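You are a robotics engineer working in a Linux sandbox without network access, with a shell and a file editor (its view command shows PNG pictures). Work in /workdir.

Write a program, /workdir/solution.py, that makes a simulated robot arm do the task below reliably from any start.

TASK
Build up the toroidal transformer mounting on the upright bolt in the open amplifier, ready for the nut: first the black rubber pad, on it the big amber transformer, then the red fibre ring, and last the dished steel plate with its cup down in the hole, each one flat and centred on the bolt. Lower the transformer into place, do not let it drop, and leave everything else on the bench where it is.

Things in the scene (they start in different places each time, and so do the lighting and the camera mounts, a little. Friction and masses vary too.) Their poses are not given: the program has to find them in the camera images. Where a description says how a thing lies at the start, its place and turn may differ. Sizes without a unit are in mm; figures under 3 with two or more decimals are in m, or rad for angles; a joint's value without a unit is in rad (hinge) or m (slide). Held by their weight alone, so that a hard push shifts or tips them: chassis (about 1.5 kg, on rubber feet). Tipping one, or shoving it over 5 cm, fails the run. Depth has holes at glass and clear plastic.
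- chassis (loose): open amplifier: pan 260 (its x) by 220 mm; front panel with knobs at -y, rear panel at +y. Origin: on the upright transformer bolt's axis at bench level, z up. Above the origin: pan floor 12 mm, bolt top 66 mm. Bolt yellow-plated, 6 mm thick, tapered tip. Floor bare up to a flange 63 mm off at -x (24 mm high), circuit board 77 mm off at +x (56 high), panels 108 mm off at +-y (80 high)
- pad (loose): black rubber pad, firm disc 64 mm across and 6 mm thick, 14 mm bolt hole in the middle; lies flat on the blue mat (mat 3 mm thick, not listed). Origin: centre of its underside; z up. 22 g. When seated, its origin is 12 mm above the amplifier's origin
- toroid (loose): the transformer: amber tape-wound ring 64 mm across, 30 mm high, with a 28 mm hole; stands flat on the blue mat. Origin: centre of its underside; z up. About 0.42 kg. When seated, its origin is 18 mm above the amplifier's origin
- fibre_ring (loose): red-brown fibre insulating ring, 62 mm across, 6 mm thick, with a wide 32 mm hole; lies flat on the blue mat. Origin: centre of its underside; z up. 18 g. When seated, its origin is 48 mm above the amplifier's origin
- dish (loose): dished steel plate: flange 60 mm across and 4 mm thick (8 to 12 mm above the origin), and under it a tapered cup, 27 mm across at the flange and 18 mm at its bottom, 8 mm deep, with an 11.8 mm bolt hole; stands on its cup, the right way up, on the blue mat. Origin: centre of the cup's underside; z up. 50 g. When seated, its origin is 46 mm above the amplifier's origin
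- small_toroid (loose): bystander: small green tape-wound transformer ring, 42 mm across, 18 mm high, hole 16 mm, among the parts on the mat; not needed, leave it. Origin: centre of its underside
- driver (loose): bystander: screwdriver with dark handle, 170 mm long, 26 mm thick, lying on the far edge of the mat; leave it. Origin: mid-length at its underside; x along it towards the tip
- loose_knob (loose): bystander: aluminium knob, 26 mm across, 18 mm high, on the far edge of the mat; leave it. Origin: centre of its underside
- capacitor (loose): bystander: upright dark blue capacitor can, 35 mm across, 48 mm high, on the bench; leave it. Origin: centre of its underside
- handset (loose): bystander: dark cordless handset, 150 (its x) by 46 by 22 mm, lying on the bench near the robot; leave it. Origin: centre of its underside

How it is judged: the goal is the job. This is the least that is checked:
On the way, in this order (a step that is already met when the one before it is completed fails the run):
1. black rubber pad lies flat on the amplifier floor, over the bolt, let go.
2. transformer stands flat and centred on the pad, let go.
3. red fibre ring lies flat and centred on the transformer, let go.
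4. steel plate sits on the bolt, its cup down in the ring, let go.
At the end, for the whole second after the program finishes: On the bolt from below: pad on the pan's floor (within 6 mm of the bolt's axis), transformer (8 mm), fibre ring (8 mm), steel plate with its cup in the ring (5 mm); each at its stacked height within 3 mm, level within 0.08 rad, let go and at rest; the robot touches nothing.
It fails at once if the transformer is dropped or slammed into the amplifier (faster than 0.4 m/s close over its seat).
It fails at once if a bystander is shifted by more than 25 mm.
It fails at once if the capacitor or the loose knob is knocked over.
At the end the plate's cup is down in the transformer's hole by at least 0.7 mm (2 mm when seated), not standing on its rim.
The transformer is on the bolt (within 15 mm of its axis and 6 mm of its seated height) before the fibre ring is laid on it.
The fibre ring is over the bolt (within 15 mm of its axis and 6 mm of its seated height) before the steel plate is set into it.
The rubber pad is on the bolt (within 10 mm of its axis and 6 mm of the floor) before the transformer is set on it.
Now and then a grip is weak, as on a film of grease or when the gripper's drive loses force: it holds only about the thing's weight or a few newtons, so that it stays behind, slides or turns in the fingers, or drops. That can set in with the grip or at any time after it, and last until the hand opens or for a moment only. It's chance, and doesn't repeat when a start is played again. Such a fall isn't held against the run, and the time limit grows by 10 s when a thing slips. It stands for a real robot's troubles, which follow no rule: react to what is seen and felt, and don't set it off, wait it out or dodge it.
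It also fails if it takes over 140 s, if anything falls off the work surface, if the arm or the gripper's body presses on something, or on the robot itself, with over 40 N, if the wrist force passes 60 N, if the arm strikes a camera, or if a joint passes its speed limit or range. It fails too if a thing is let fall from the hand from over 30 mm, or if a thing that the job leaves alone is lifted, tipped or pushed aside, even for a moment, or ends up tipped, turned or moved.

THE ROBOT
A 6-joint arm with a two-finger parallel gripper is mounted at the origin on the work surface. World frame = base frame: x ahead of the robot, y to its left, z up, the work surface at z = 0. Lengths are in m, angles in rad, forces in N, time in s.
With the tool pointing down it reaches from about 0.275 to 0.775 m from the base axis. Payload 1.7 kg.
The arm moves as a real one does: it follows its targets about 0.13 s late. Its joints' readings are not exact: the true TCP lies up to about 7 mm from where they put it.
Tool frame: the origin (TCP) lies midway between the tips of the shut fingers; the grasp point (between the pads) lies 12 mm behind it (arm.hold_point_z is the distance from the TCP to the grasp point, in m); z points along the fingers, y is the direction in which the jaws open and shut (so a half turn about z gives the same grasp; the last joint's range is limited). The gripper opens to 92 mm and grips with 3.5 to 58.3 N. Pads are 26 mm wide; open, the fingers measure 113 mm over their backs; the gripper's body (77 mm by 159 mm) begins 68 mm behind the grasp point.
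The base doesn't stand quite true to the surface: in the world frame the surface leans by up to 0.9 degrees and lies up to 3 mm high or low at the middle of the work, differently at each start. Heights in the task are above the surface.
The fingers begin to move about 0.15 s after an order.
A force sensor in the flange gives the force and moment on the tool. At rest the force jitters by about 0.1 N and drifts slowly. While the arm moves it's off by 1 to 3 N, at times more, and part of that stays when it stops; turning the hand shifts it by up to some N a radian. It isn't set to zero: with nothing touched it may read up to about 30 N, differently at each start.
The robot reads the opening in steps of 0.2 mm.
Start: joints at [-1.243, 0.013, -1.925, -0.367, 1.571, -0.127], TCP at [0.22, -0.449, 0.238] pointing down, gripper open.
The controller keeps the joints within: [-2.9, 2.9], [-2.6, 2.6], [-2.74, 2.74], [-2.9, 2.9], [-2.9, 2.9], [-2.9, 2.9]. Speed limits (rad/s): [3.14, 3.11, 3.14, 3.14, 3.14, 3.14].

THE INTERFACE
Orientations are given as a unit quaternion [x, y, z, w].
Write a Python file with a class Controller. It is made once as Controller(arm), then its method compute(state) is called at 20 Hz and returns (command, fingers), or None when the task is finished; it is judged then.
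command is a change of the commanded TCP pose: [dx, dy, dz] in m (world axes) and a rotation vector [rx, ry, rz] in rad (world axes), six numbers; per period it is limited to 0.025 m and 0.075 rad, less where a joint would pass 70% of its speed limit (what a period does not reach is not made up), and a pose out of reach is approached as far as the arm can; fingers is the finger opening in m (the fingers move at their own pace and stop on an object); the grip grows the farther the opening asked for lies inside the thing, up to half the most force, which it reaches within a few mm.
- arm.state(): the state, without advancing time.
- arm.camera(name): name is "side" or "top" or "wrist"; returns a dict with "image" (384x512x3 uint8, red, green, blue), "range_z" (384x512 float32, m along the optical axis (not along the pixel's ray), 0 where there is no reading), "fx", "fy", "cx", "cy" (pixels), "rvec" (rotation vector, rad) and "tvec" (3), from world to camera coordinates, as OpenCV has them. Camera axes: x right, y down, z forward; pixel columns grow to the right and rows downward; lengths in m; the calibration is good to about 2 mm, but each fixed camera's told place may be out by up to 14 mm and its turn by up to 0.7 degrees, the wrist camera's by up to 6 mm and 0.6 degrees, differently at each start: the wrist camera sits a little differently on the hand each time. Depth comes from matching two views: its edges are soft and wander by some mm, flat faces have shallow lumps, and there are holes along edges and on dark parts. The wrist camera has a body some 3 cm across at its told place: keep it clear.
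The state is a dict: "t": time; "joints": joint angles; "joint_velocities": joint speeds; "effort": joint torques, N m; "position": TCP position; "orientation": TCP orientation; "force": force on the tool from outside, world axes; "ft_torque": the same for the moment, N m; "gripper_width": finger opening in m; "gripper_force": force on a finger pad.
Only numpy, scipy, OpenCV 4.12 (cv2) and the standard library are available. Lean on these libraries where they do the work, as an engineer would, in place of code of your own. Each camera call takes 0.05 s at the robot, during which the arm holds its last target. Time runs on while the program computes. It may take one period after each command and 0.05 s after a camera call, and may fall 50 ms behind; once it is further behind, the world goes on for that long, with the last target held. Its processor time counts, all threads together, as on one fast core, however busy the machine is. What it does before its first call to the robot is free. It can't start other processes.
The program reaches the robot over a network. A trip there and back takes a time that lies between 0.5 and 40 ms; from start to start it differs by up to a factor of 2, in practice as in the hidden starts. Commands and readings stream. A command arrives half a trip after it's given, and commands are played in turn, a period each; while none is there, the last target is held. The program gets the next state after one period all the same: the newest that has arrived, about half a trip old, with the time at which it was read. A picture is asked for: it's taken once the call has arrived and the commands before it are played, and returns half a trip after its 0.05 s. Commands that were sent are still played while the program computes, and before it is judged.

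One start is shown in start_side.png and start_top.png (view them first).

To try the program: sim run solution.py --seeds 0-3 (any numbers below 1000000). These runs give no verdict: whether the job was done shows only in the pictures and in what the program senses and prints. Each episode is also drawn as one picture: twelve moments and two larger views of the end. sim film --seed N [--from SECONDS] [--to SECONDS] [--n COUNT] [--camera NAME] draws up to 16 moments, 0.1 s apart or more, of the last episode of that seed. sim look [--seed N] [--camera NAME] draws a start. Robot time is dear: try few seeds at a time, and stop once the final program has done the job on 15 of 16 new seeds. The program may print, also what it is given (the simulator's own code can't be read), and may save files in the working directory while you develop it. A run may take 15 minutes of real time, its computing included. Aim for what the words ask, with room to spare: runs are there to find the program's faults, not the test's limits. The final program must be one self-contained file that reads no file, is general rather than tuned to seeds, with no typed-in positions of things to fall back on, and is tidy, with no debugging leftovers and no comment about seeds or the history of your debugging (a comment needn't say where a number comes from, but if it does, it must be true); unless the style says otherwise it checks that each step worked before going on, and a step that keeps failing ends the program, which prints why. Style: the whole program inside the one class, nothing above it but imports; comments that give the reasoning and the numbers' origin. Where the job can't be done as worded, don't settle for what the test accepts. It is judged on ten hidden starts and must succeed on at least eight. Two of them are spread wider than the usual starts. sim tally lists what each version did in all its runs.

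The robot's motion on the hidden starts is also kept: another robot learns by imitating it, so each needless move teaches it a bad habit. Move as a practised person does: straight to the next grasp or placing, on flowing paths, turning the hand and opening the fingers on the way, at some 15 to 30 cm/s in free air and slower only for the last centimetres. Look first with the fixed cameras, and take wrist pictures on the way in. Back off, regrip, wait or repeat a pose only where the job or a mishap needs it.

View /workdir/start_side.png

View /workdir/start_top.png

```bash
cd /workdir; ls -la; sim --help; sim run --help; sim look --help; sim film --help; nproc; python3 -c "import matplotlib, cv2, scipy; print(1)"
```

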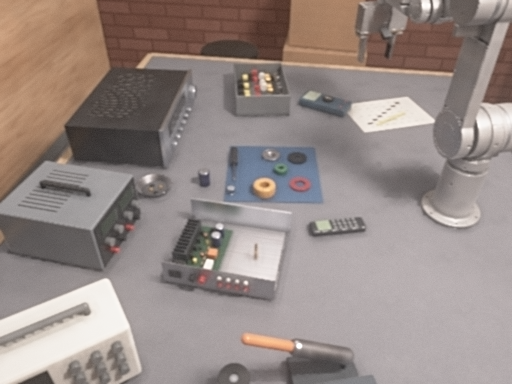

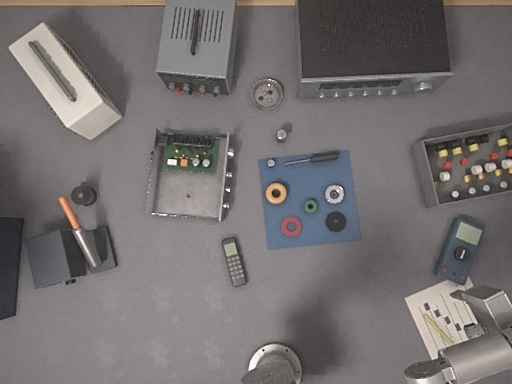

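```text
total 540
drwxr-xr-x  3 agent agent   4096 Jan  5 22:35 .
drwxr-xr-x 23 root  root    4096 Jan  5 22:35 ..
drwxr-xr-x  2 agent agent   4096 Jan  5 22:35 pics
-rw-r--r--  1 agent agent 256987 Jan  1  1970 start_side.png
-rw-r--r--  1 agent agent 280965 Jan  1  1970 start_top.png
usage: sim [-h] {run,look,film,tally} ...

positional arguments:
  {run,look,film,tally}

options:
  -h, --help            show this help message and exit
usage: sim run [-h] [--seeds SEEDS] [--film] program

positional arguments:
  program

options:
  -h, --help     show this help message and exit
  --seeds SEEDS
  --film
usage: sim look [-h] [--seed SEED] [--camera CAMERA]

options:
  -h, --help       show this help message and exit
  --seed SEED
  --camera CAMERA
usage: sim film [-h] [--seed SEED] [--from START] [--to STOP] [--n N]
                [--camera CAMERA]

options:
  -h, --help       show this help message and exit
  --seed SEED
  --from START
  --to STOP
  --n N
  --camera CAMERA
4
Traceback (most recent call last):
  File "<string>", line 1, in <module>
    import matplotlib, cv2, scipy; print(1)
    ^^^^^^^^^^^^^^^^^^^^^^^^^^^^^
ModuleNotFoundError: No module named 'matplotlib'
```

```bash
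cd /workdir; mkdir -p d; cat > dump.py <<'E'
import numpy as np, pickle, time, os
class Controller:
    def __init__(s, arm):
        s.arm=arm
        print([a for a in dir(arm) if not a.startswith('_')], arm.hold_point_z)
    def compute(s, st):
        d={n:s.arm.camera(n) for n in ('top','side','wrist')}
        d['st']=st
        print(st)
        for n in ('top','side','wrist'): print({k:v for k,v in d[n].items() if k not in('image','range_z')})
        k=abs(hash(float(d['top']['tvec'][0])))%100000
        print('key',k)
        pickle.dump(d,open('d/start_%d.pkl'%k,'wb'))
        return None
E
sim run dump.py --seeds 0-5; ls d pics
```

```text
seed 0: ran (1.54 s)
  peaks (forces smoothed over 0.04 s; joint_speed as a share of its limit): {'wrist_N': 0.01, 'joint_speed': 0.0}
  printed:
    ['Unreachable', 'camera', 'hold_point_z', 'state'] 0.0115
    {'t': 0.0, 'joints': array([-1.24281548,  0.0132805 , -1.9259835 , -0.36719703,  1.57079983,
           -0.12684626]), 'joint_velocities': array([ 3.64425170e-04, -6.63345123e-05,  1.04076591e-04,  5.51195695e-05,
           -8.66828604e-04, -1.35775224e-04]), 'effort': array([-5.38993848e-02, -1.70610869e+01,  1.31681615e+01, -3.19725269e+00,
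           -1.81959073e-03,  5.66682791e-03]), 'position': array([ 0.2195581 , -0.44892663,  0.23797342]), 'orientation': array([ 8.48323767e-01, -5.29477463e-01, -4.90967510e-04, -4.03224851e-04]), 'force': array([  6.97771316,  13.07727588, -21.88313735]), 'ft_torque': array([ 0.41454152, -0.02426097,  0.11888132]), 'gripper_force': 0.0, 'gripper_width': 0.092004}
    {'fx': 374.9305702297696, 'fy': 374.9305702297696, 'cx': 257.2052736481655, 'cy': 188.79422396876404, 'rvec': array([ 2.15496503, -2.14478286,  0.12982694]), 'tvec': array([0.03080768, 0.54627624, 1.1267588 ])}
    {'fx': 441.63517405823956, 'fy': 441.63517405823956, 'cx': 260.9960692953649, 'cy': 190.55654144148195, 'rvec': array([ 0.18650599, -2.78878129,  1.30880203]), 'tvec': array([0.54230852, 0.04780233, 1.22809533])}
    {'fx': 320.45866433588793, 'fy': 320.45866433588793, 'cx': 259.4718880593896, 'cy': 195.5688222794694, 'rvec': array([-0.69176964,  2.98681942,  0.36126441]), 'tvec': array([0.01088864, 0.45431488, 0.52282413])}
    key 61976
seed 1: ran (1.55 s)
  peaks (forces smoothed over 0.04 s; joint_speed as a share of its limit): {'wrist_N': 0.03, 'joint_speed': 0.0}
  printed:
    ['Unreachable', 'camera', 'hold_point_z', 'state'] 0.0115
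    {'t': 0.0, 'joints': array([-1.24280187,  0.01330325, -1.92600366, -0.36721859,  1.57080291,
           -0.12678917]), 'joint_velocities': array([-0.000124  ,  0.00017114, -0.00087802, -0.00043026,  0.00057382,
            0.0007583 ]), 'effort': array([ 1.64857790e-01, -1.32679071e+01,  1.55667998e+01, -3.19128936e+00,
            2.62680572e-02,  1.34194002e-02]), 'position': array([ 0.21956407, -0.44892109,  0.23795653]), 'orientation': array([ 8.48312248e-01, -5.29495905e-01, -4.98275234e-04, -4.11150422e-04]), 'force': array([  1.85517779, -12.70500687,  -5.64928595]), 'ft_torque': array([4.13881635e-02, 1.38145812e-02, 6.05640275e-05]), 'gripper_force': 0.0, 'gripper_width': 0.092004}
    {'fx': 374.9305702297696, 'fy': 374.9305702297696, 'cx': 257.2052736481655, 'cy': 188.79422396876404, 'rvec': array([ 2.18504097, -2.1500631 ,  0.15535899]), 'tvec': array([0.02592073, 0.53911844, 1.10615775])}
    {'fx': 441.63517405823956, 'fy': 441.63517405823956, 'cx': 260.9960692953649, 'cy': 190.55654144148195, 'rvec': array([ 0.14583313, -2.80113869,  1.34785212]), 'tvec': array([0.52591535, 0.05295547, 1.23862686])}
    {'fx': 320.45866433588793, 'fy': 320.45866433588793, 'cx': 259.4718880593896, 'cy': 195.5688222794694, 'rvec': array([-0.69175711,  2.98682224,  0.36125323]), 'tvec': array([0.01088796, 0.45431946, 0.5228262 ])}
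    key 75848
seed 2: ran (1.54 s)
  peaks (forces smoothed over 0.04 s; joint_speed as a share of its limit): {'wrist_N': 0.03, 'joint_speed': 0.0}
  printed:
    ['Unreachable', 'camera', 'hold_point_z', 'state'] 0.0115
    {'t': 0.0, 'joints': array([-1.24276303,  0.01330052, -1.92599055, -0.36719851,  1.57078316,
           -0.12677174]), 'joint_velocities': array([-9.95154685e-05, -9.70349067e-05,  2.03862523e-04, -7.66447695e-04,
            5.97899155e-04, -4.38785061e-04]), 'effort': array([-1.02272775e-01, -1.70711443e+01,  1.55893120e+01, -3.19832031e+00,
           -3.31838304e-03, -1.03613913e-02]), 'position': array([ 0.21957731, -0.44891397,  0.23796033]), 'orientation': array([ 8.48317919e-01, -5.29486815e-01, -5.06170975e-04, -4.04831284e-04]), 'force': array([ -0.52469066,  -4.64567225, -18.84287068]), 'ft_torque': array([ 0.13583707, -0.27464745,  0.06557379]), 'gripper_force': 0.0, 'gripper_width': 0.092004}
    {'fx': 374.9305702297696, 'fy': 374.9305702297696, 'cx': 257.2052736481655, 'cy': 188.79422396876404, 'rvec': array([ 2.12952041, -2.13312767,  0.0978046 ]), 'tvec': array([0.06120992, 0.54006965, 1.1060256 ])}
    {'fx': 441.63517405823956, 'fy': 441.63517405823956, 'cx': 260.9960692953649, 'cy': 190.55654144148195, 'rvec': array([ 0.20227567, -2.78207648,  1.31673932]), 'tvec': array([0.55175777, 0.05750866, 1.23573713])}
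    {'fx': 320.45866433588793, 'fy': 320.45866433588793, 'cx': 259.4718880593896, 'cy': 195.5688222794694, 'rvec': array([-0.69177271,  2.98682188,  0.3612502 ]), 'tvec': array([0.01089081, 0.45431804, 0.52282692])}
    key 73136
seed 3: ran (1.56 s)
  peaks (forces smoothed over 0.04 s; joint_speed as a share of its limit): {'wrist_N': 0.01, 'joint_speed': 0.0}
  printed:
    ['Unreachable', 'camera', 'hold_point_z', 'state'] 0.0115
    {'t': 0.0, 'joints': array([-1.2427802 ,  0.013301  , -1.92602132, -0.36719952,  1.57083753,
           -0.12680026]), 'joint_velocities': array([-0.00041511,  0.00045478,  0.00013786,  0.00040005, -0.00029021,
           -0.00087714]), 'effort': array([-2.03160143e-01, -1.72925923e+01,  1.31252961e+01, -3.17570623e+00,
           -4.68726088e-03, -2.26703180e-03]), 'position': array([ 0.21957786, -0.4489042 ,  0.23794517]), 'orientation': array([ 8.48320905e-01, -5.29482014e-01, -5.00679170e-04, -4.35458520e-04]), 'force': array([6.24492348, 0.14462321, 0.91472395]), 'ft_torque': array([-0.01451023, -0.0798325 ,  0.05780279]), 'gripper_force': 0.0, 'gripper_width': 0.092004}
    {'fx': 374.9305702297696, 'fy': 374.9305702297696, 'cx': 257.2052736481655, 'cy': 188.79422396876404, 'rvec': array([ 2.18129367, -2.14880607,  0.10794697]), 'tvec': array([0.01433607, 0.52301161, 1.14968878])}
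    {'fx': 441.63517405823956, 'fy': 441.63517405823956, 'cx': 260.9960692953649, 'cy': 190.55654144148195, 'rvec': array([ 0.15276558, -2.78677547,  1.31960754]), 'tvec': array([0.5376176 , 0.02272491, 1.24063403])}
    {'fx': 320.45866433588793, 'fy': 320.45866433588793, 'cx': 259.4718880593896, 'cy': 195.5688222794694, 'rvec': array([-0.69177817,  2.98681772,  0.36127348]), 'tvec': array([0.01089088, 0.45431283, 0.52282452])}
    key 6940
seed 4: ran (1.57 s)
  peaks (forces smoothed over 0.04 s; joint_speed as a share of its limit): {'wrist_N': 0.01, 'joint_speed': 0.0}
  printed:
    ['Unreachable', 'camera', 'hold_point_z', 'state'] 0.0115
    {'t': 0.0, 'joints': array([-1.24279578,  0.01330564, -1.92600509, -0.36718433,  1.57080801,
           -0.12680217]), 'joint_velocities': array([-8.00299606e-05,  2.06626024e-04, -8.85552430e-05, -6.61766329e-04,
           -6.56460027e-04,  4.90811917e-05]), 'effort': array([ 1.34184513e-01, -1.33391144e+01,  1.31300540e+01, -3.18620255e+00,
           -3.31753505e-03, -7.63790533e-03]), 'position': array([ 0.21956524, -0.44891161,  0.23794782]), 'orientation': array([ 8.48317289e-01, -5.29487805e-01, -5.11411966e-04, -4.25173044e-04]), 'force': array([-15.7346986,  -1.4704221,  -4.6707578]), 'ft_torque': array([-0.0678261 ,  0.4315181 ,  0.11089184]), 'gripper_force': 0.0, 'gripper_width': 0.092004}
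    {'fx': 374.9305702297696, 'fy': 374.9305702297696, 'cx': 257.2052736481655, 'cy': 188.79422396876404, 'rvec': array([ 2.12358417, -2.19392228,  0.13067563]), 'tvec': array([0.04437018, 0.55226979, 1.12722305])}
    {'fx': 441.63517405823956, 'fy': 441.63517405823956, 'cx': 260.9960692953649, 'cy': 190.55654144148195, 'rvec': array([ 0.20651838, -2.77473817,  1.32023495]), 'tvec': array([0.55723598, 0.04645235, 1.22364739])}
    {'fx': 320.45866433588793, 'fy': 320.45866433588793, 'cx': 259.4718880593896, 'cy': 195.5688222794694, 'rvec': array([-0.69175866,  2.98681932,  0.36126921]), 'tvec': array([0.01088906, 0.45431455, 0.52282501])}
    key 61296
seed 5: ran (1.56 s)
  peaks (forces smoothed over 0.04 s; joint_speed as a share of its limit): {'wrist_N': 0.03, 'joint_speed': 0.0}
  printed:
    ['Unreachable', 'camera', 'hold_point_z', 'state'] 0.0115
    {'t': 0.0, 'joints': array([-1.24278251,  0.01327723, -1.92600268, -0.36723492,  1.57081465,
           -0.12682911]), 'joint_velocities': array([ 9.14276400e-05,  7.44374687e-04, -5.59260200e-04, -4.37396292e-04,
            4.66369514e-04, -1.38513713e-04]), 'effort': array([-9.17952346e-02, -1.31719305e+01,  1.55884521e+01, -3.18808013e+00,
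           -1.81925455e-02,  6.56801561e-03]), 'position': array([ 0.21957672, -0.44892031,  0.23797316]), 'orientation': array([ 8.48327958e-01, -5.29470760e-01, -4.77781434e-04, -4.02001426e-04]), 'force': array([  2.85361284, -15.33095418,  -3.04789264]), 'ft_torque': array([-1.06333698, -0.11853918, -0.41154191]), 'gripper_force': 0.0, 'gripper_width': 0.092004}
    {'fx': 374.9305702297696, 'fy': 374.9305702297696, 'cx': 257.2052736481655, 'cy': 188.79422396876404, 'rvec': array([ 2.14172436, -2.16912145,  0.1249254 ]), 'tvec': array([0.03016598, 0.53475932, 1.13365981])}
    {'fx': 441.63517405823956, 'fy': 441.63517405823956, 'cx': 260.9960692953649, 'cy': 190.55654144148195, 'rvec': array([ 0.13212295, -2.7982034 ,  1.28816577]), 'tvec': array([0.53068063, 0.03402367, 1.24118532])}
    {'fx': 320.45866433588793, 'fy': 320.45866433588793, 'cx': 259.4718880593896, 'cy': 195.5688222794694, 'rvec': array([-0.69177202,  2.98682189,  0.36124833]), 'tvec': array([0.01088962, 0.4543185 , 0.52282617])}
    key 52032
6 run
d:
start_52032.pkl
start_61296.pkl
start_61976.pkl
start_6940.pkl
start_73136.pkl
start_75848.pkl

pics:
```

```bash
cd /workdir; cat > v.py <<'E'
import pickle,glob,numpy as np,cv2
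from scipy.spatial.transform import Rotation as R
ks=[61976,75848,73136,6940,61296,52032]
D=[pickle.load(open('d/start_%d.pkl'%k,'rb')) for k in ks]
def cloud(c):
    z=c['range_z'];v,u=np.mgrid[:384,:512]
    P=np.stack([(u-c['cx'])/c['fx']*z,(v-c['cy'])/c['fy']*z,z],-1)
    Rm=cv2.Rodrigues(c['rvec'])[0]
    return (P-c['tvec'])@Rm
if __name__=='__main__':
  im=np.vstack([np.hstack([d['top']['image'] for d in D[i:i+3]]) for i in (0,3)])
  cv2.imwrite('a.png',im[...,::-1])
  rows=[]
  for d in D[:2]:
    c=d['top'];P=cloud(c)
    h=cv2.applyColorMap(np.clip((P[...,2]+.02)/.11*255,0,255).astype('u1'),cv2.COLORMAP_TURBO);h[c['range_z']==0]=0
    rows.append(cv2.resize(np.hstack([c['image'][100:290,120:390,::-1],h[100:290,120:390]]),None,fx=3,fy=3,interpolation=0))
  cv2.imwrite('b.png',np.vstack(rows))
  d=D[0];c=d['wrist'];st=d['st']
  Rt=R.from_quat(st['orientation']).as_matrix();Rm=cv2.Rodrigues(c['rvec'])[0]
  print(Rt.T@(-Rm.T@c['tvec']-st['position']));print(Rt.T@Rm.T);print(Rt)
  for n in('top','side'):
    c=d[n];Rm=cv2.Rodrigues(c['rvec'])[0];print(-Rm.T@c['tvec'])
  cv2.imwrite('c.png',np.vstack([np.hstack([d[n]['image'] for d in D[:3]]) for n in ('wrist','side')])[...,::-1])
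E
python3 v.py
```

View /workdir/a.png

View /workdir/b.png

View /workdir/c.png

```text
[ 0.06594287 -0.01123747 -0.16149658]
[[ 3.97195506e-04 -9.71446056e-01 -2.37260200e-01]
 [ 9.99999815e-01  2.76778308e-04  5.40841813e-04]
 [-4.59730170e-04 -2.37260371e-01  9.71445987e-01]]
[[ 4.39306751e-01 -8.98337027e-01 -4.06001872e-04]
 [-8.98336235e-01 -4.39306908e-01  1.20404291e-03]
 [-1.25999576e-03 -1.64217986e-04 -9.99999193e-01]]
[0.39554544 0.02223354 1.18827678]
[0.4173558  0.97800412 0.82092862]
```

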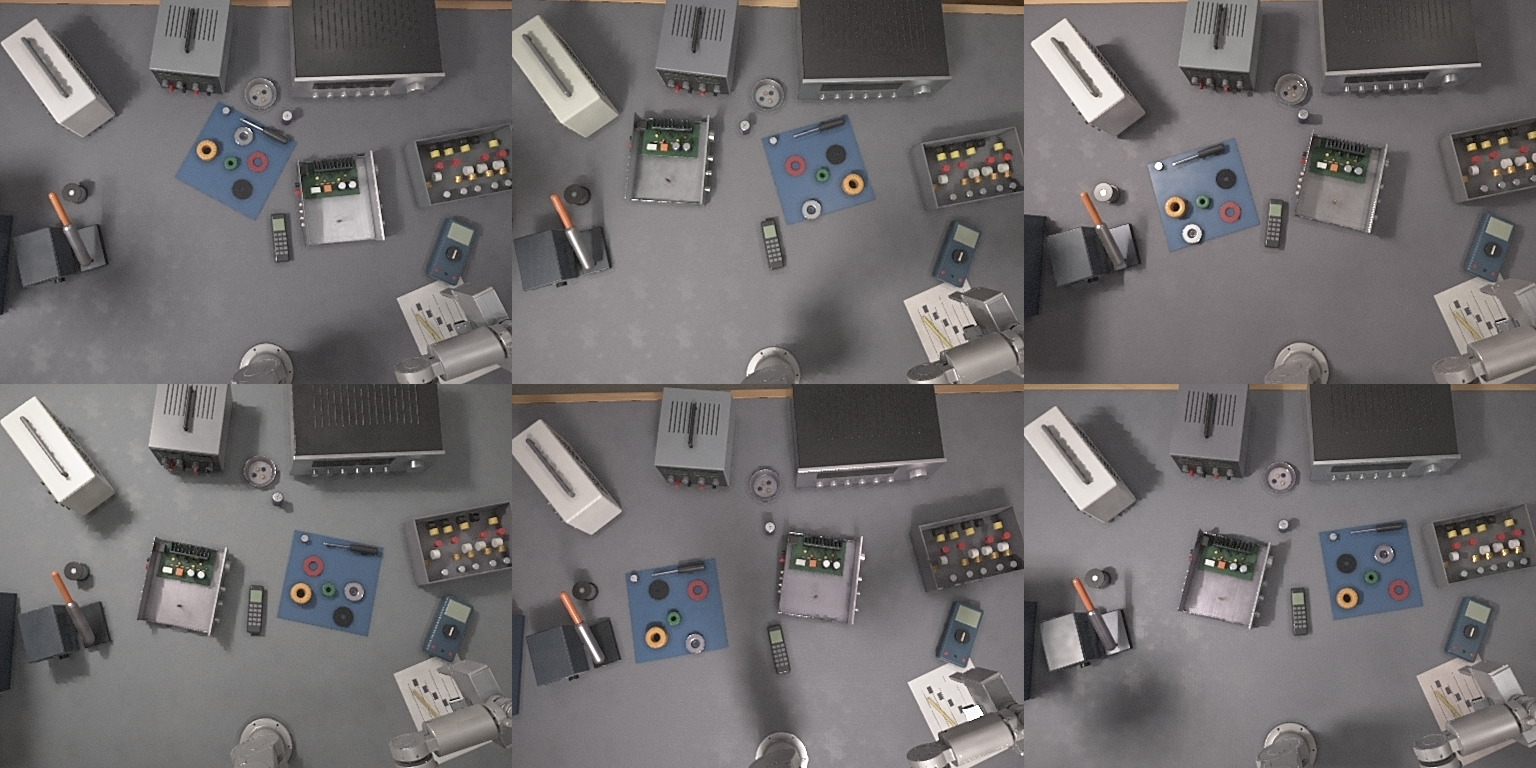

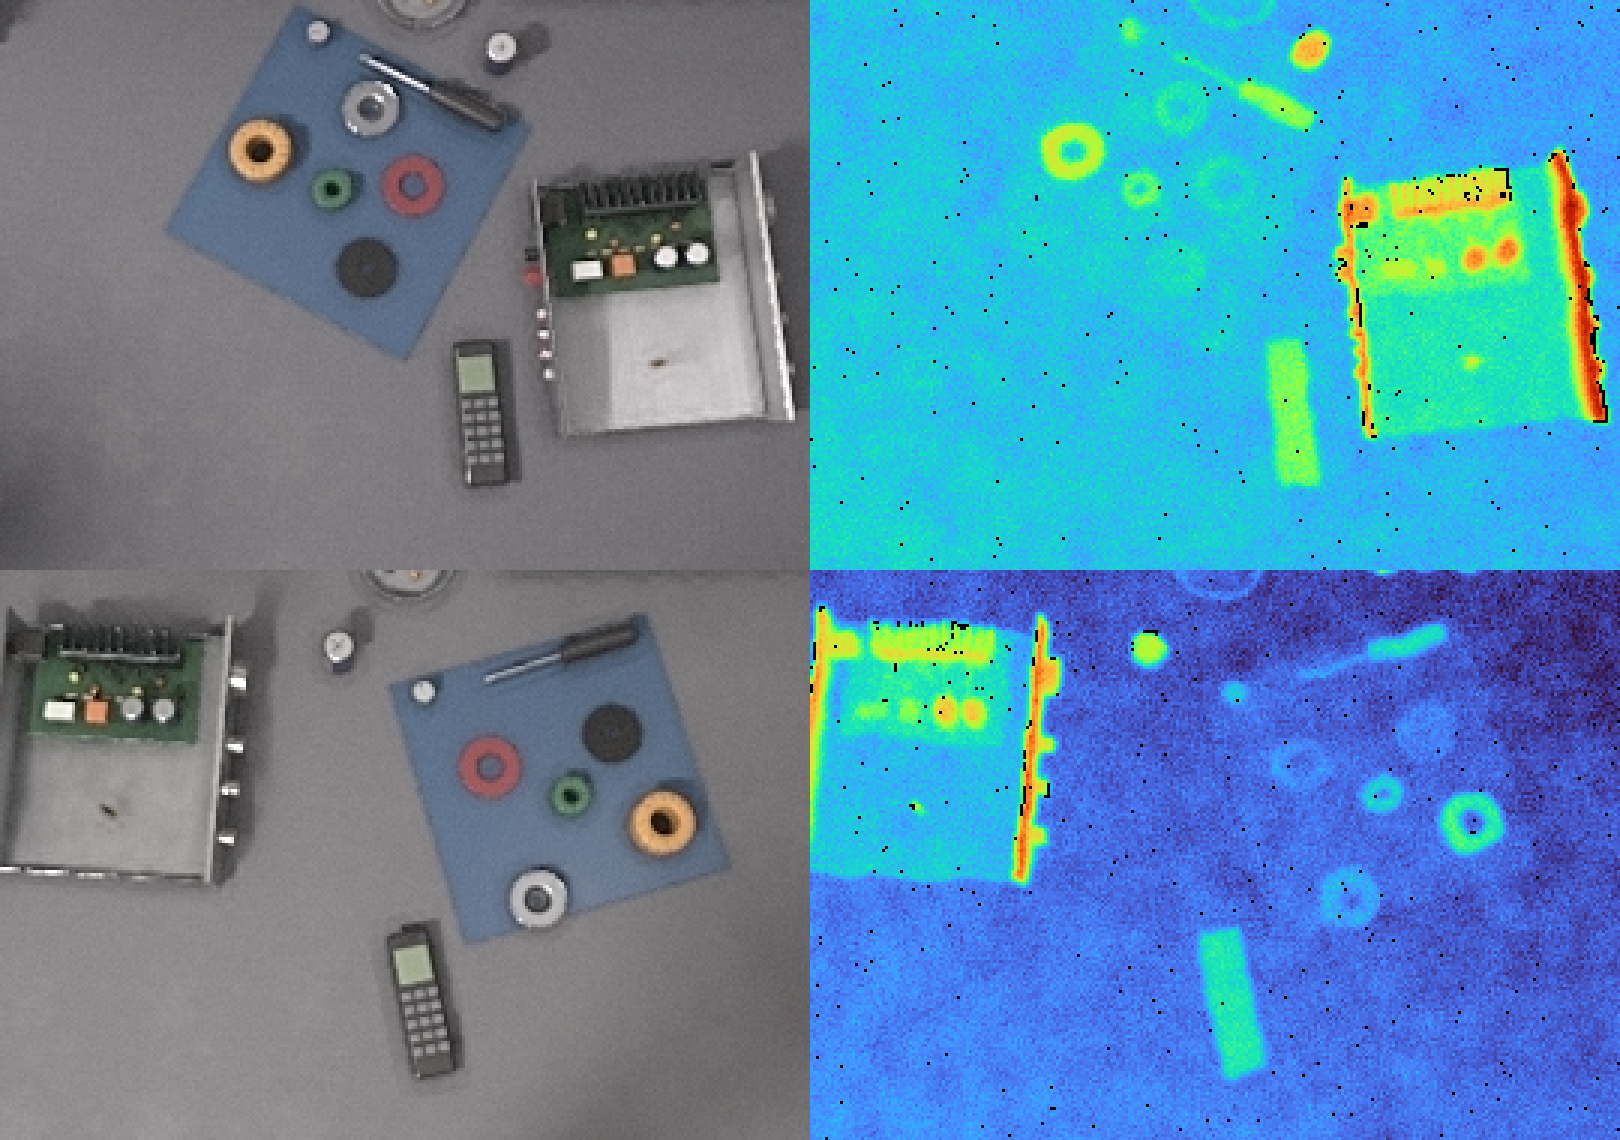

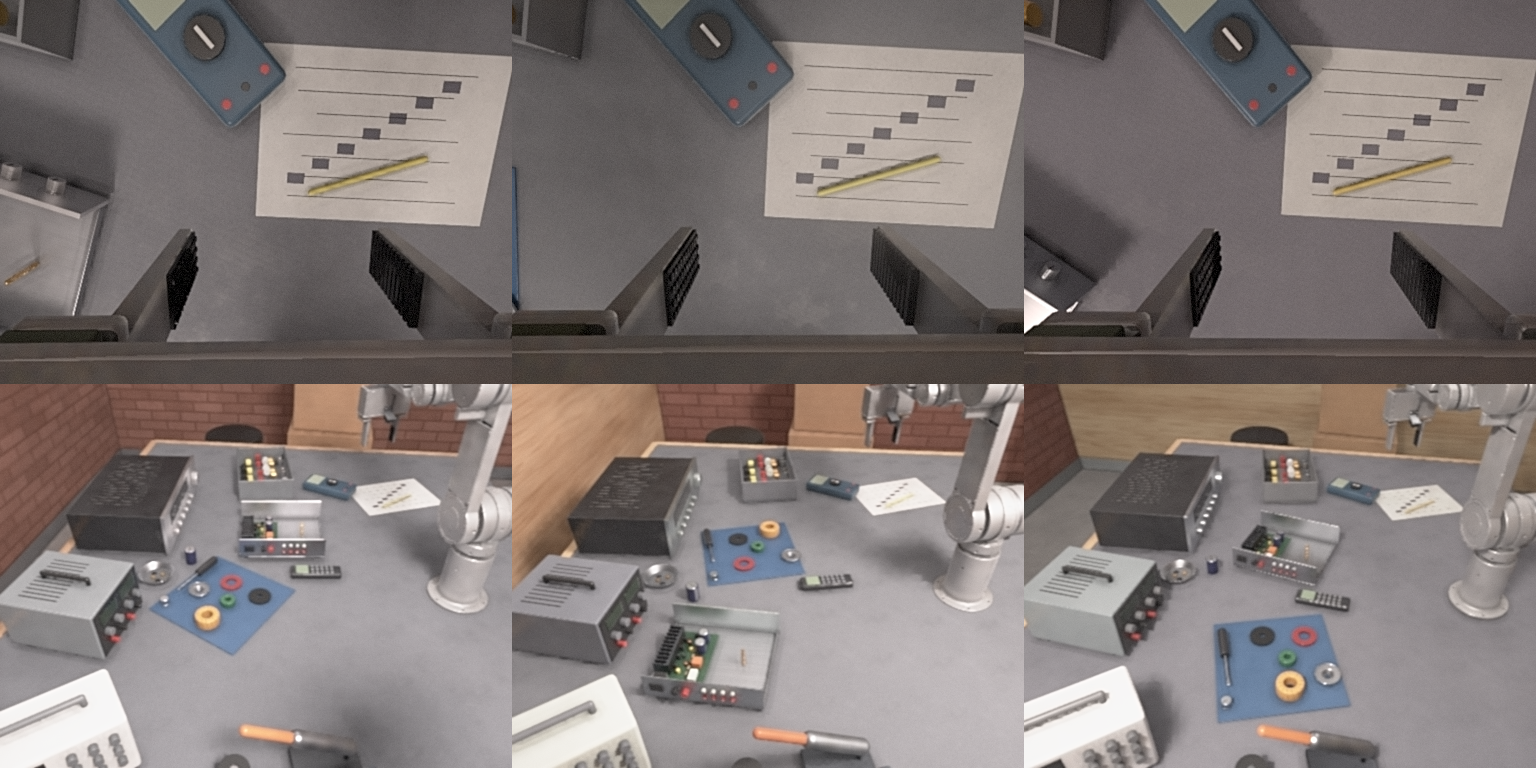

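```bash
cd /workdir; cat > v2.py <<'E'
from v import *
rows=[]
for d in D[:3]:
    c=d['wrist'];st=d['st'];Rt=R.from_quat(st['orientation']).as_matrix()
    P=(cloud(c)-st['position'])@Rt
    h=cv2.applyColorMap(np.clip((P[...,2]+.06)/.08*255,0,255).astype('u1'),cv2.COLORMAP_TURBO);h[c['range_z']==0]=0
    im=(255*(c['image'][...,::-1]/255.)**.6).astype('u1')
    rows.append(cv2.resize(np.hstack([im[215:335,130:220],im[215:335,355:445],h[215:335,130:220],h[215:335,355:445]]),None,fx=4,fy=4,interpolation=0))
cv2.imwrite('a.png',np.vstack(rows))
out=[]
for d in D:
    c=d['wrist'];st=d['st'];Rt=R.from_quat(st['orientation']).as_matrix()
    W=cloud(c);P=(W-st['position'])@Rt
    m=(c['range_z']>0)&(P[...,2]<.03)
    Q=P[m]*1000
    im=np.zeros((500,800,3),'u1')
    for g in range(-80,81,10):
        cv2.line(im,(int(g*3+250),0),(int(g*3+250),499),(60,60,60) if g else (0,0,200));cv2.line(im,(0,int(g*4+400)),(799,int(g*4+400)),(60,60,60) if g else (0,0,200))
    for g in range(-30,41,10):cv2.line(im,(int(g*4+630),0),(int(g*4+630),499),(60,60,60) if g else (0,0,200))
    for q in Q:
        cv2.circle(im,(int(q[1]*3+250),int(q[2]*4+400)),0,(255,255,255));cv2.circle(im,(int(q[0]*4+630),int(q[2]*4+400)),0,(0,255,0) if q[1]>0 else (255,0,255))
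    out.append(im)
    m=(c['range_z']>0)&(abs(W[...,2])<.012);A=np.c_[W[m][:,:2]-st['position'][:2],np.ones(m.sum())];co=np.linalg.lstsq(A,W[m][:,2],rcond=None)[0];print(co,(A@co-W[m][:,2]).std(), c['range_z'][c['range_z']>0].min())
cv2.imwrite('b.png',np.vstack([np.hstack(out[i:i+2]) for i in (0,2,4)]))
E
python3 v2.py
```

View /workdir/a.png

View /workdir/b.png

```text
[-0.00173083  0.02367776 -0.00335186] 0.0020415963738425386 0.056708455
[-0.02073923  0.01041618  0.00195824] 0.0012640426193403218 0.055341497
[ 0.00202975  0.00289656 -0.00958662] 0.0032073688462978143 0.058699068
[ 0.01219507  0.024614   -0.01014481] 0.0028220826224062147 0.05224803
[-0.01757229  0.00922697 -0.00116092] 0.0015997252877307268 0.051162202
[ 0.00755484 -0.00656993 -0.00899087] 0.0036308026626958845 0.05000014
```

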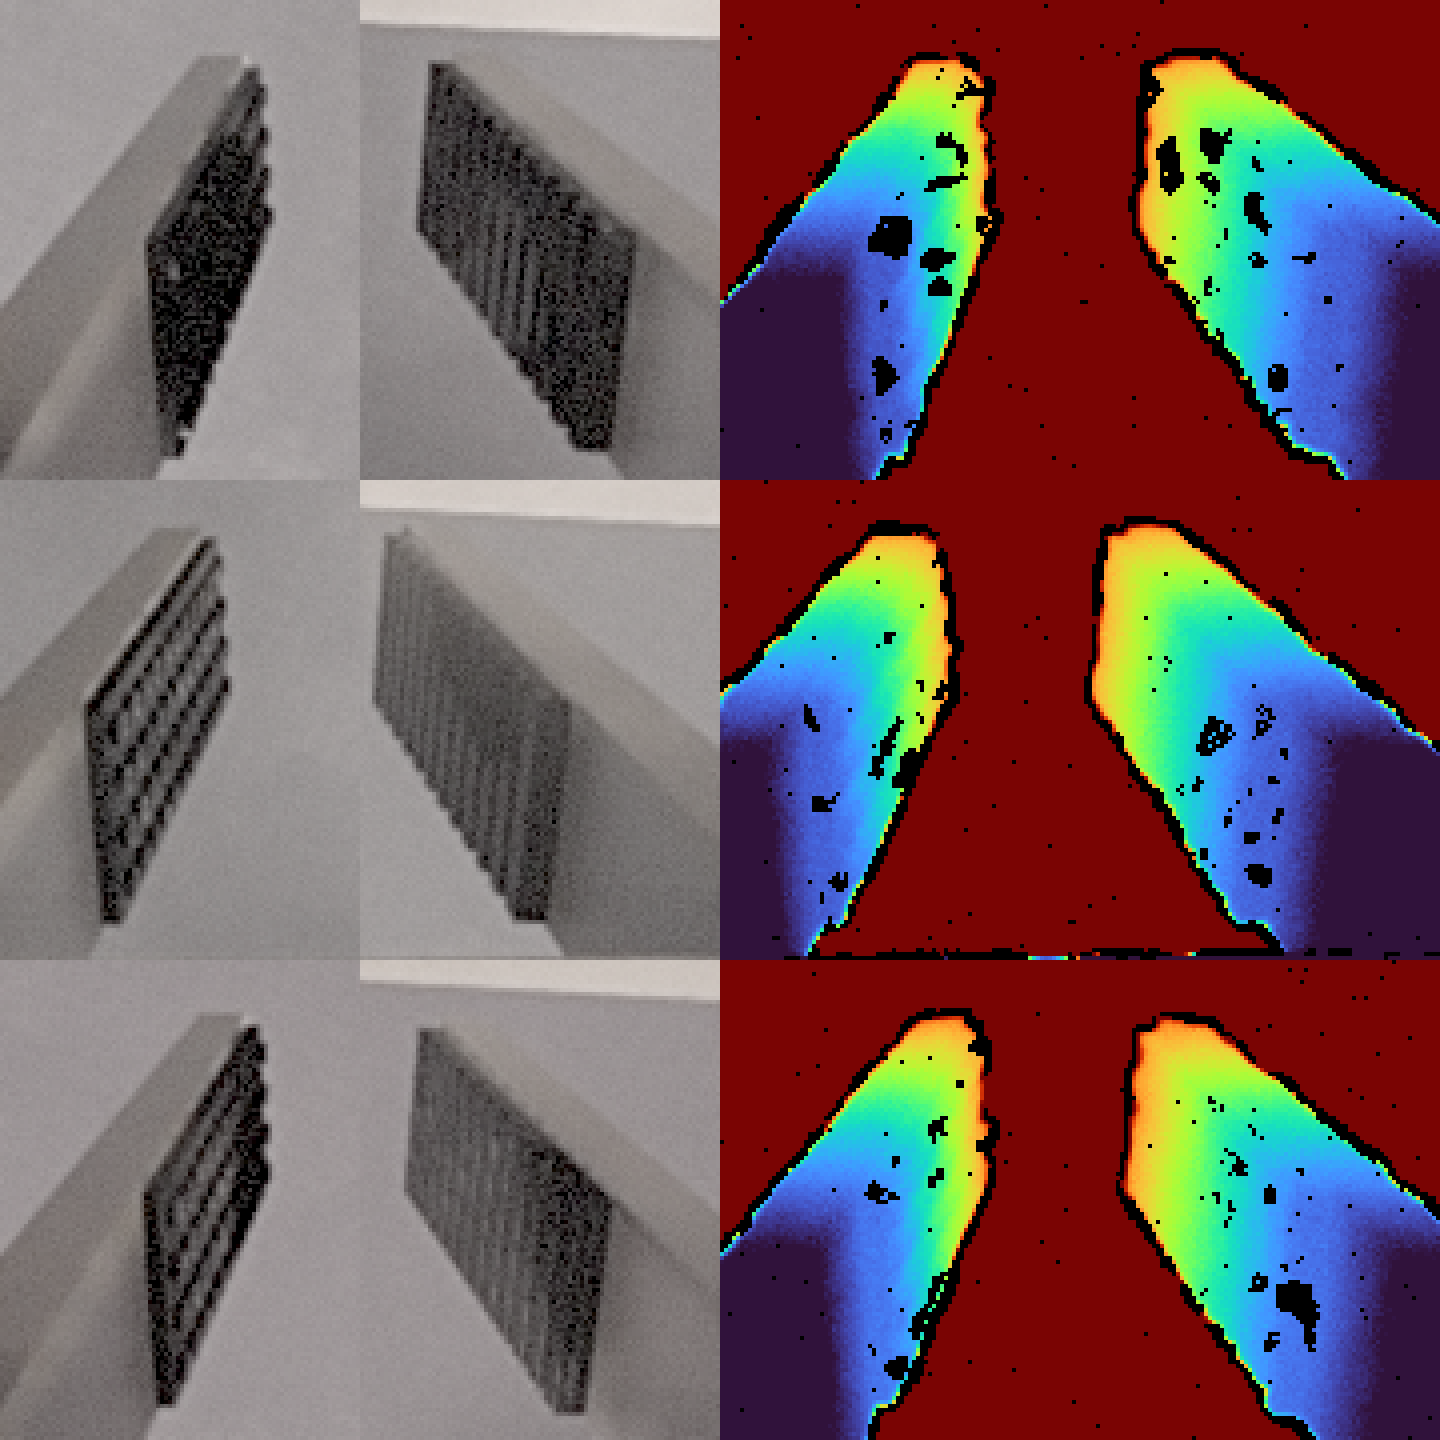

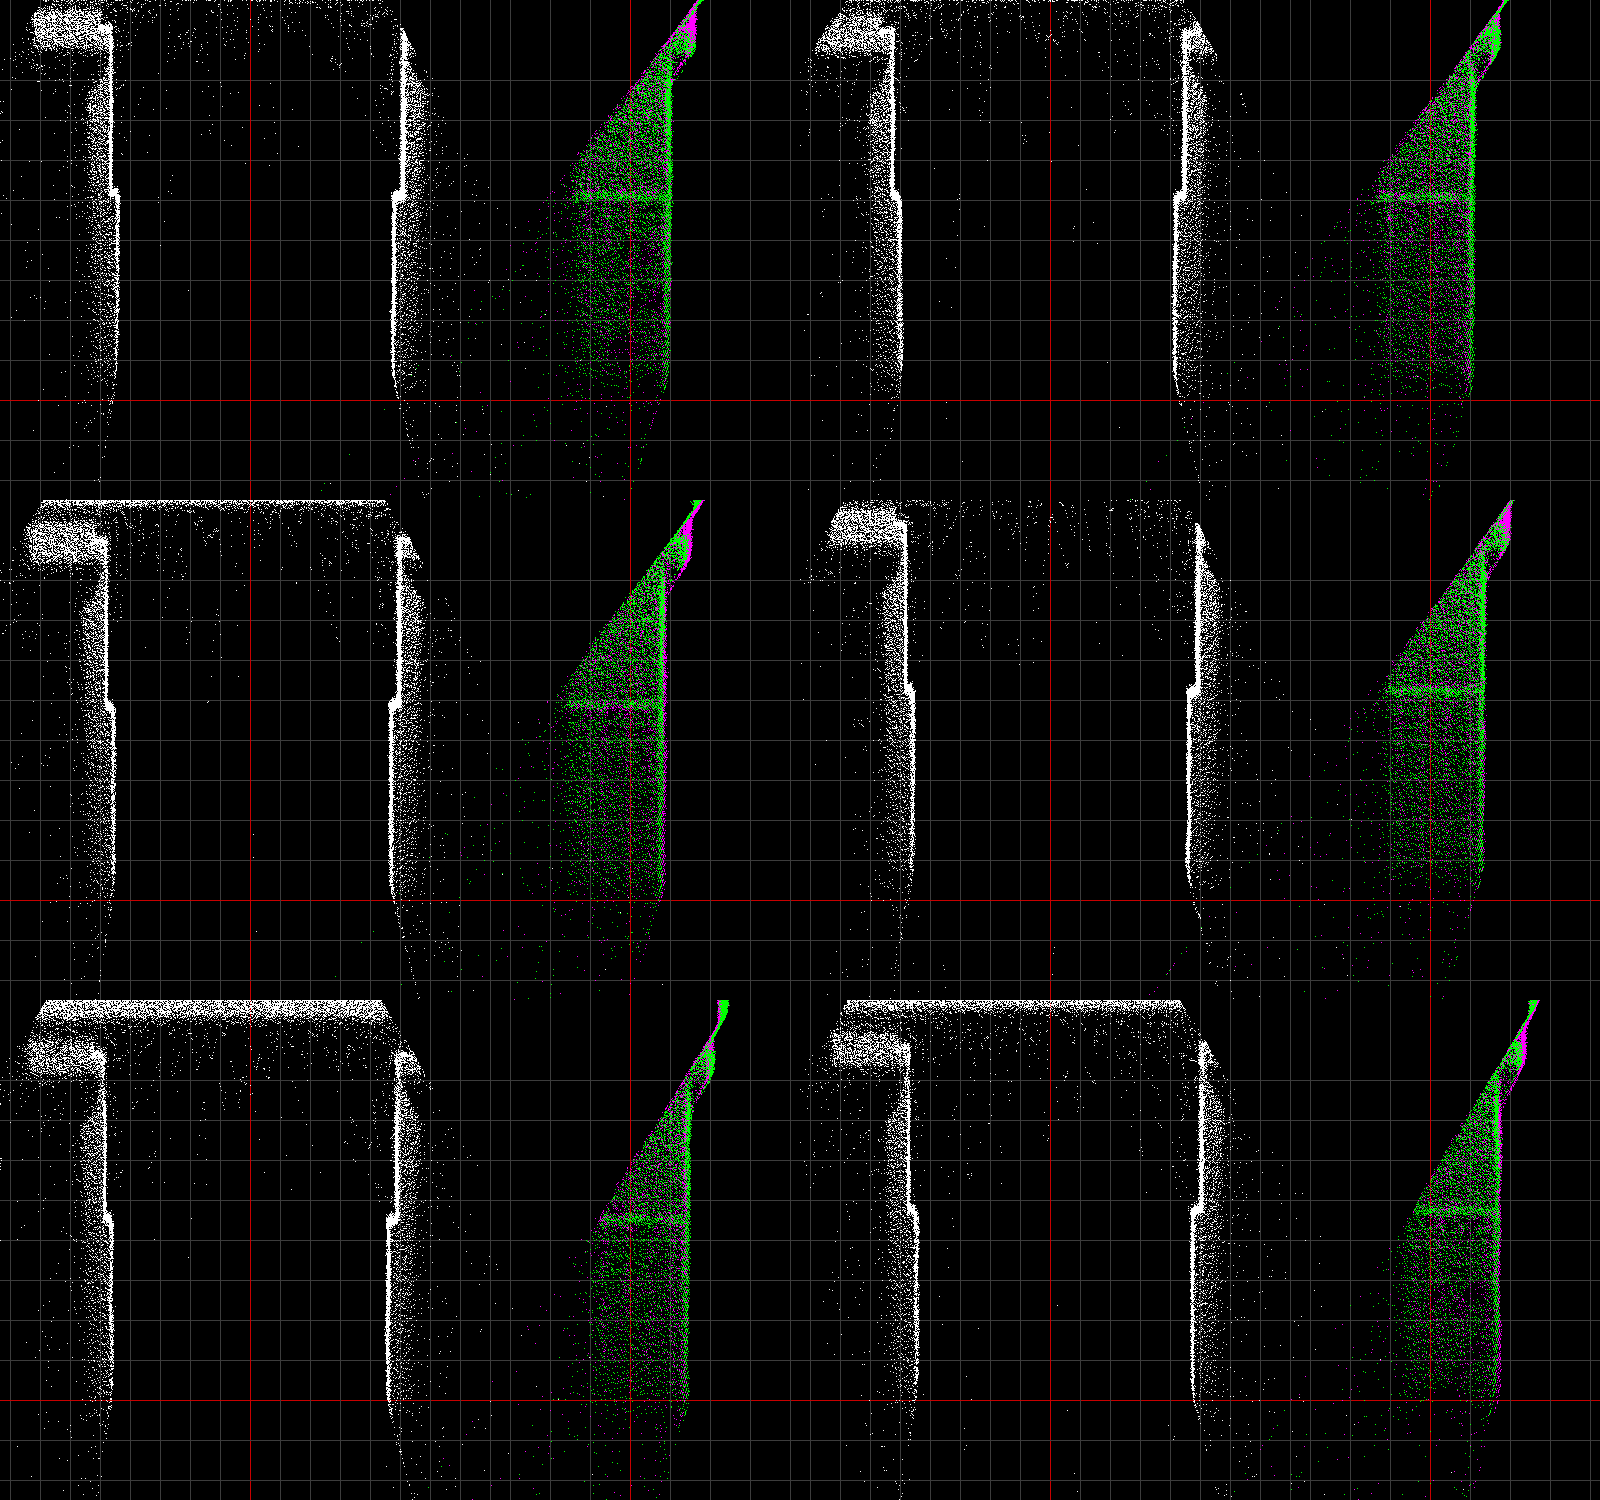

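```bash
cd /workdir; cat > v3.py <<'E'
from v import *
from scipy.optimize import least_squares
np.set_printoptions(precision=2,suppress=True,linewidth=200)
for d in D:
    c=d['wrist'];st=d['st'];Rt=R.from_quat(st['orientation']).as_matrix()
    P=(cloud(c)-st['position'])@Rt*1000
    m=((c['range_z']>0)&(P[...,2]<10)).astype('u1')
    m=cv2.erode(cv2.morphologyEx(m,cv2.MORPH_CLOSE,np.ones((9,9))),np.ones((5,5)))&m
    Q=P[m>0];Q=Q[(Q[:,2]>-78)&(Q[:,2]<-10)]
    x0=np.percentile(Q[:,0],85)
    I=Q[(Q[:,0]<x0-4)&(Q[:,0]>x0-20)]
    s=np.sign(I[:,1])
    def f(p):
        y0,a,b,h,stp,zs=p
        return y0+a*I[:,2]+b*I[:,0]+s*(h+stp*.5*(1-np.tanh((I[:,2]-zs)/1.)))-I[:,1]
    r=least_squares(f,[0,0,0,46,2,-50],loss='soft_l1',f_scale=.2)
    y0,a=r.x[:2]
    yy=abs(Q[:,1]-y0-a*Q[:,2])
    F=Q[(yy>50)&(yy<54)&(Q[:,0]>x0-3)]
    g=least_squares(lambda p:p[0]+p[1]*F[:,2]+p[2]*F[:,1]-F[:,0],[x0,0,0],loss='soft_l1',f_scale=.2)
    print('y0,rx,rz,half,step,zs',r.x*[1,57.3,57.3,1,1,1],r.fun.std().round(2),' x0,ry,rz',g.x*[1,57.3,57.3],g.fun.std().round(2))
    print('    ',np.array([np.median(F[abs(F[:,2]-z)<4,0])-g.x[0] for z in range(-74,-10,8)]))
E
python3 v3.py
```

```text
y0,rx,rz,half,step,zs [  1.5   -0.77   0.14  46.05   2.67 -51.36] 0.66  x0,ry,rz [ 9.56 -0.1   0.13] 0.34
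     [ 0.06  0.13  0.18  0.11  0.1   0.13 -0.08 -0.09]
y0,rx,rz,half,step,zs [ -4.41  -0.53   0.52  45.84   2.81 -50.77] 1.53  x0,ry,rz [10.43 -0.13  0.2 ] 0.33
     [ 0.17  0.23  0.08  0.03 -0.02  0.18  0.26  0.05]
y0,rx,rz,half,step,zs [  0.79  -0.1    0.66  46.28   2.55 -48.59] 0.9  x0,ry,rz [ 8.14 -0.05 -0.29] 0.37
     [ 0.04  0.02  0.05 -0.04  0.06  0.23  0.13 -0.19]
y0,rx,rz,half,step,zs [  0.11  -0.42  -0.32  46.     2.66 -52.11] 0.7  x0,ry,rz [13.02 -0.19 -0.05] 0.33
     [ 0.25  0.24  0.21  0.13  0.22  0.1   0.18 -0.03]
y0,rx,rz,half,step,zs [ -0.34  -0.61  -0.05  46.14   2.47 -45.17] 1.19  x0,ry,rz [14.03 -0.32  0.3 ] 0.42
     [0.59 0.26 0.21 0.34 0.27 0.2  0.1  0.06]
y0,rx,rz,half,step,zs [  1.39  -0.21   0.35  45.97   2.81 -47.3 ] 1.01  x0,ry,rz [16.99 -0.06 -0.25] 0.36
     [-0.04  0.05  0.24 -0.06  0.19 -0.1  -0.12 -0.  ]
```

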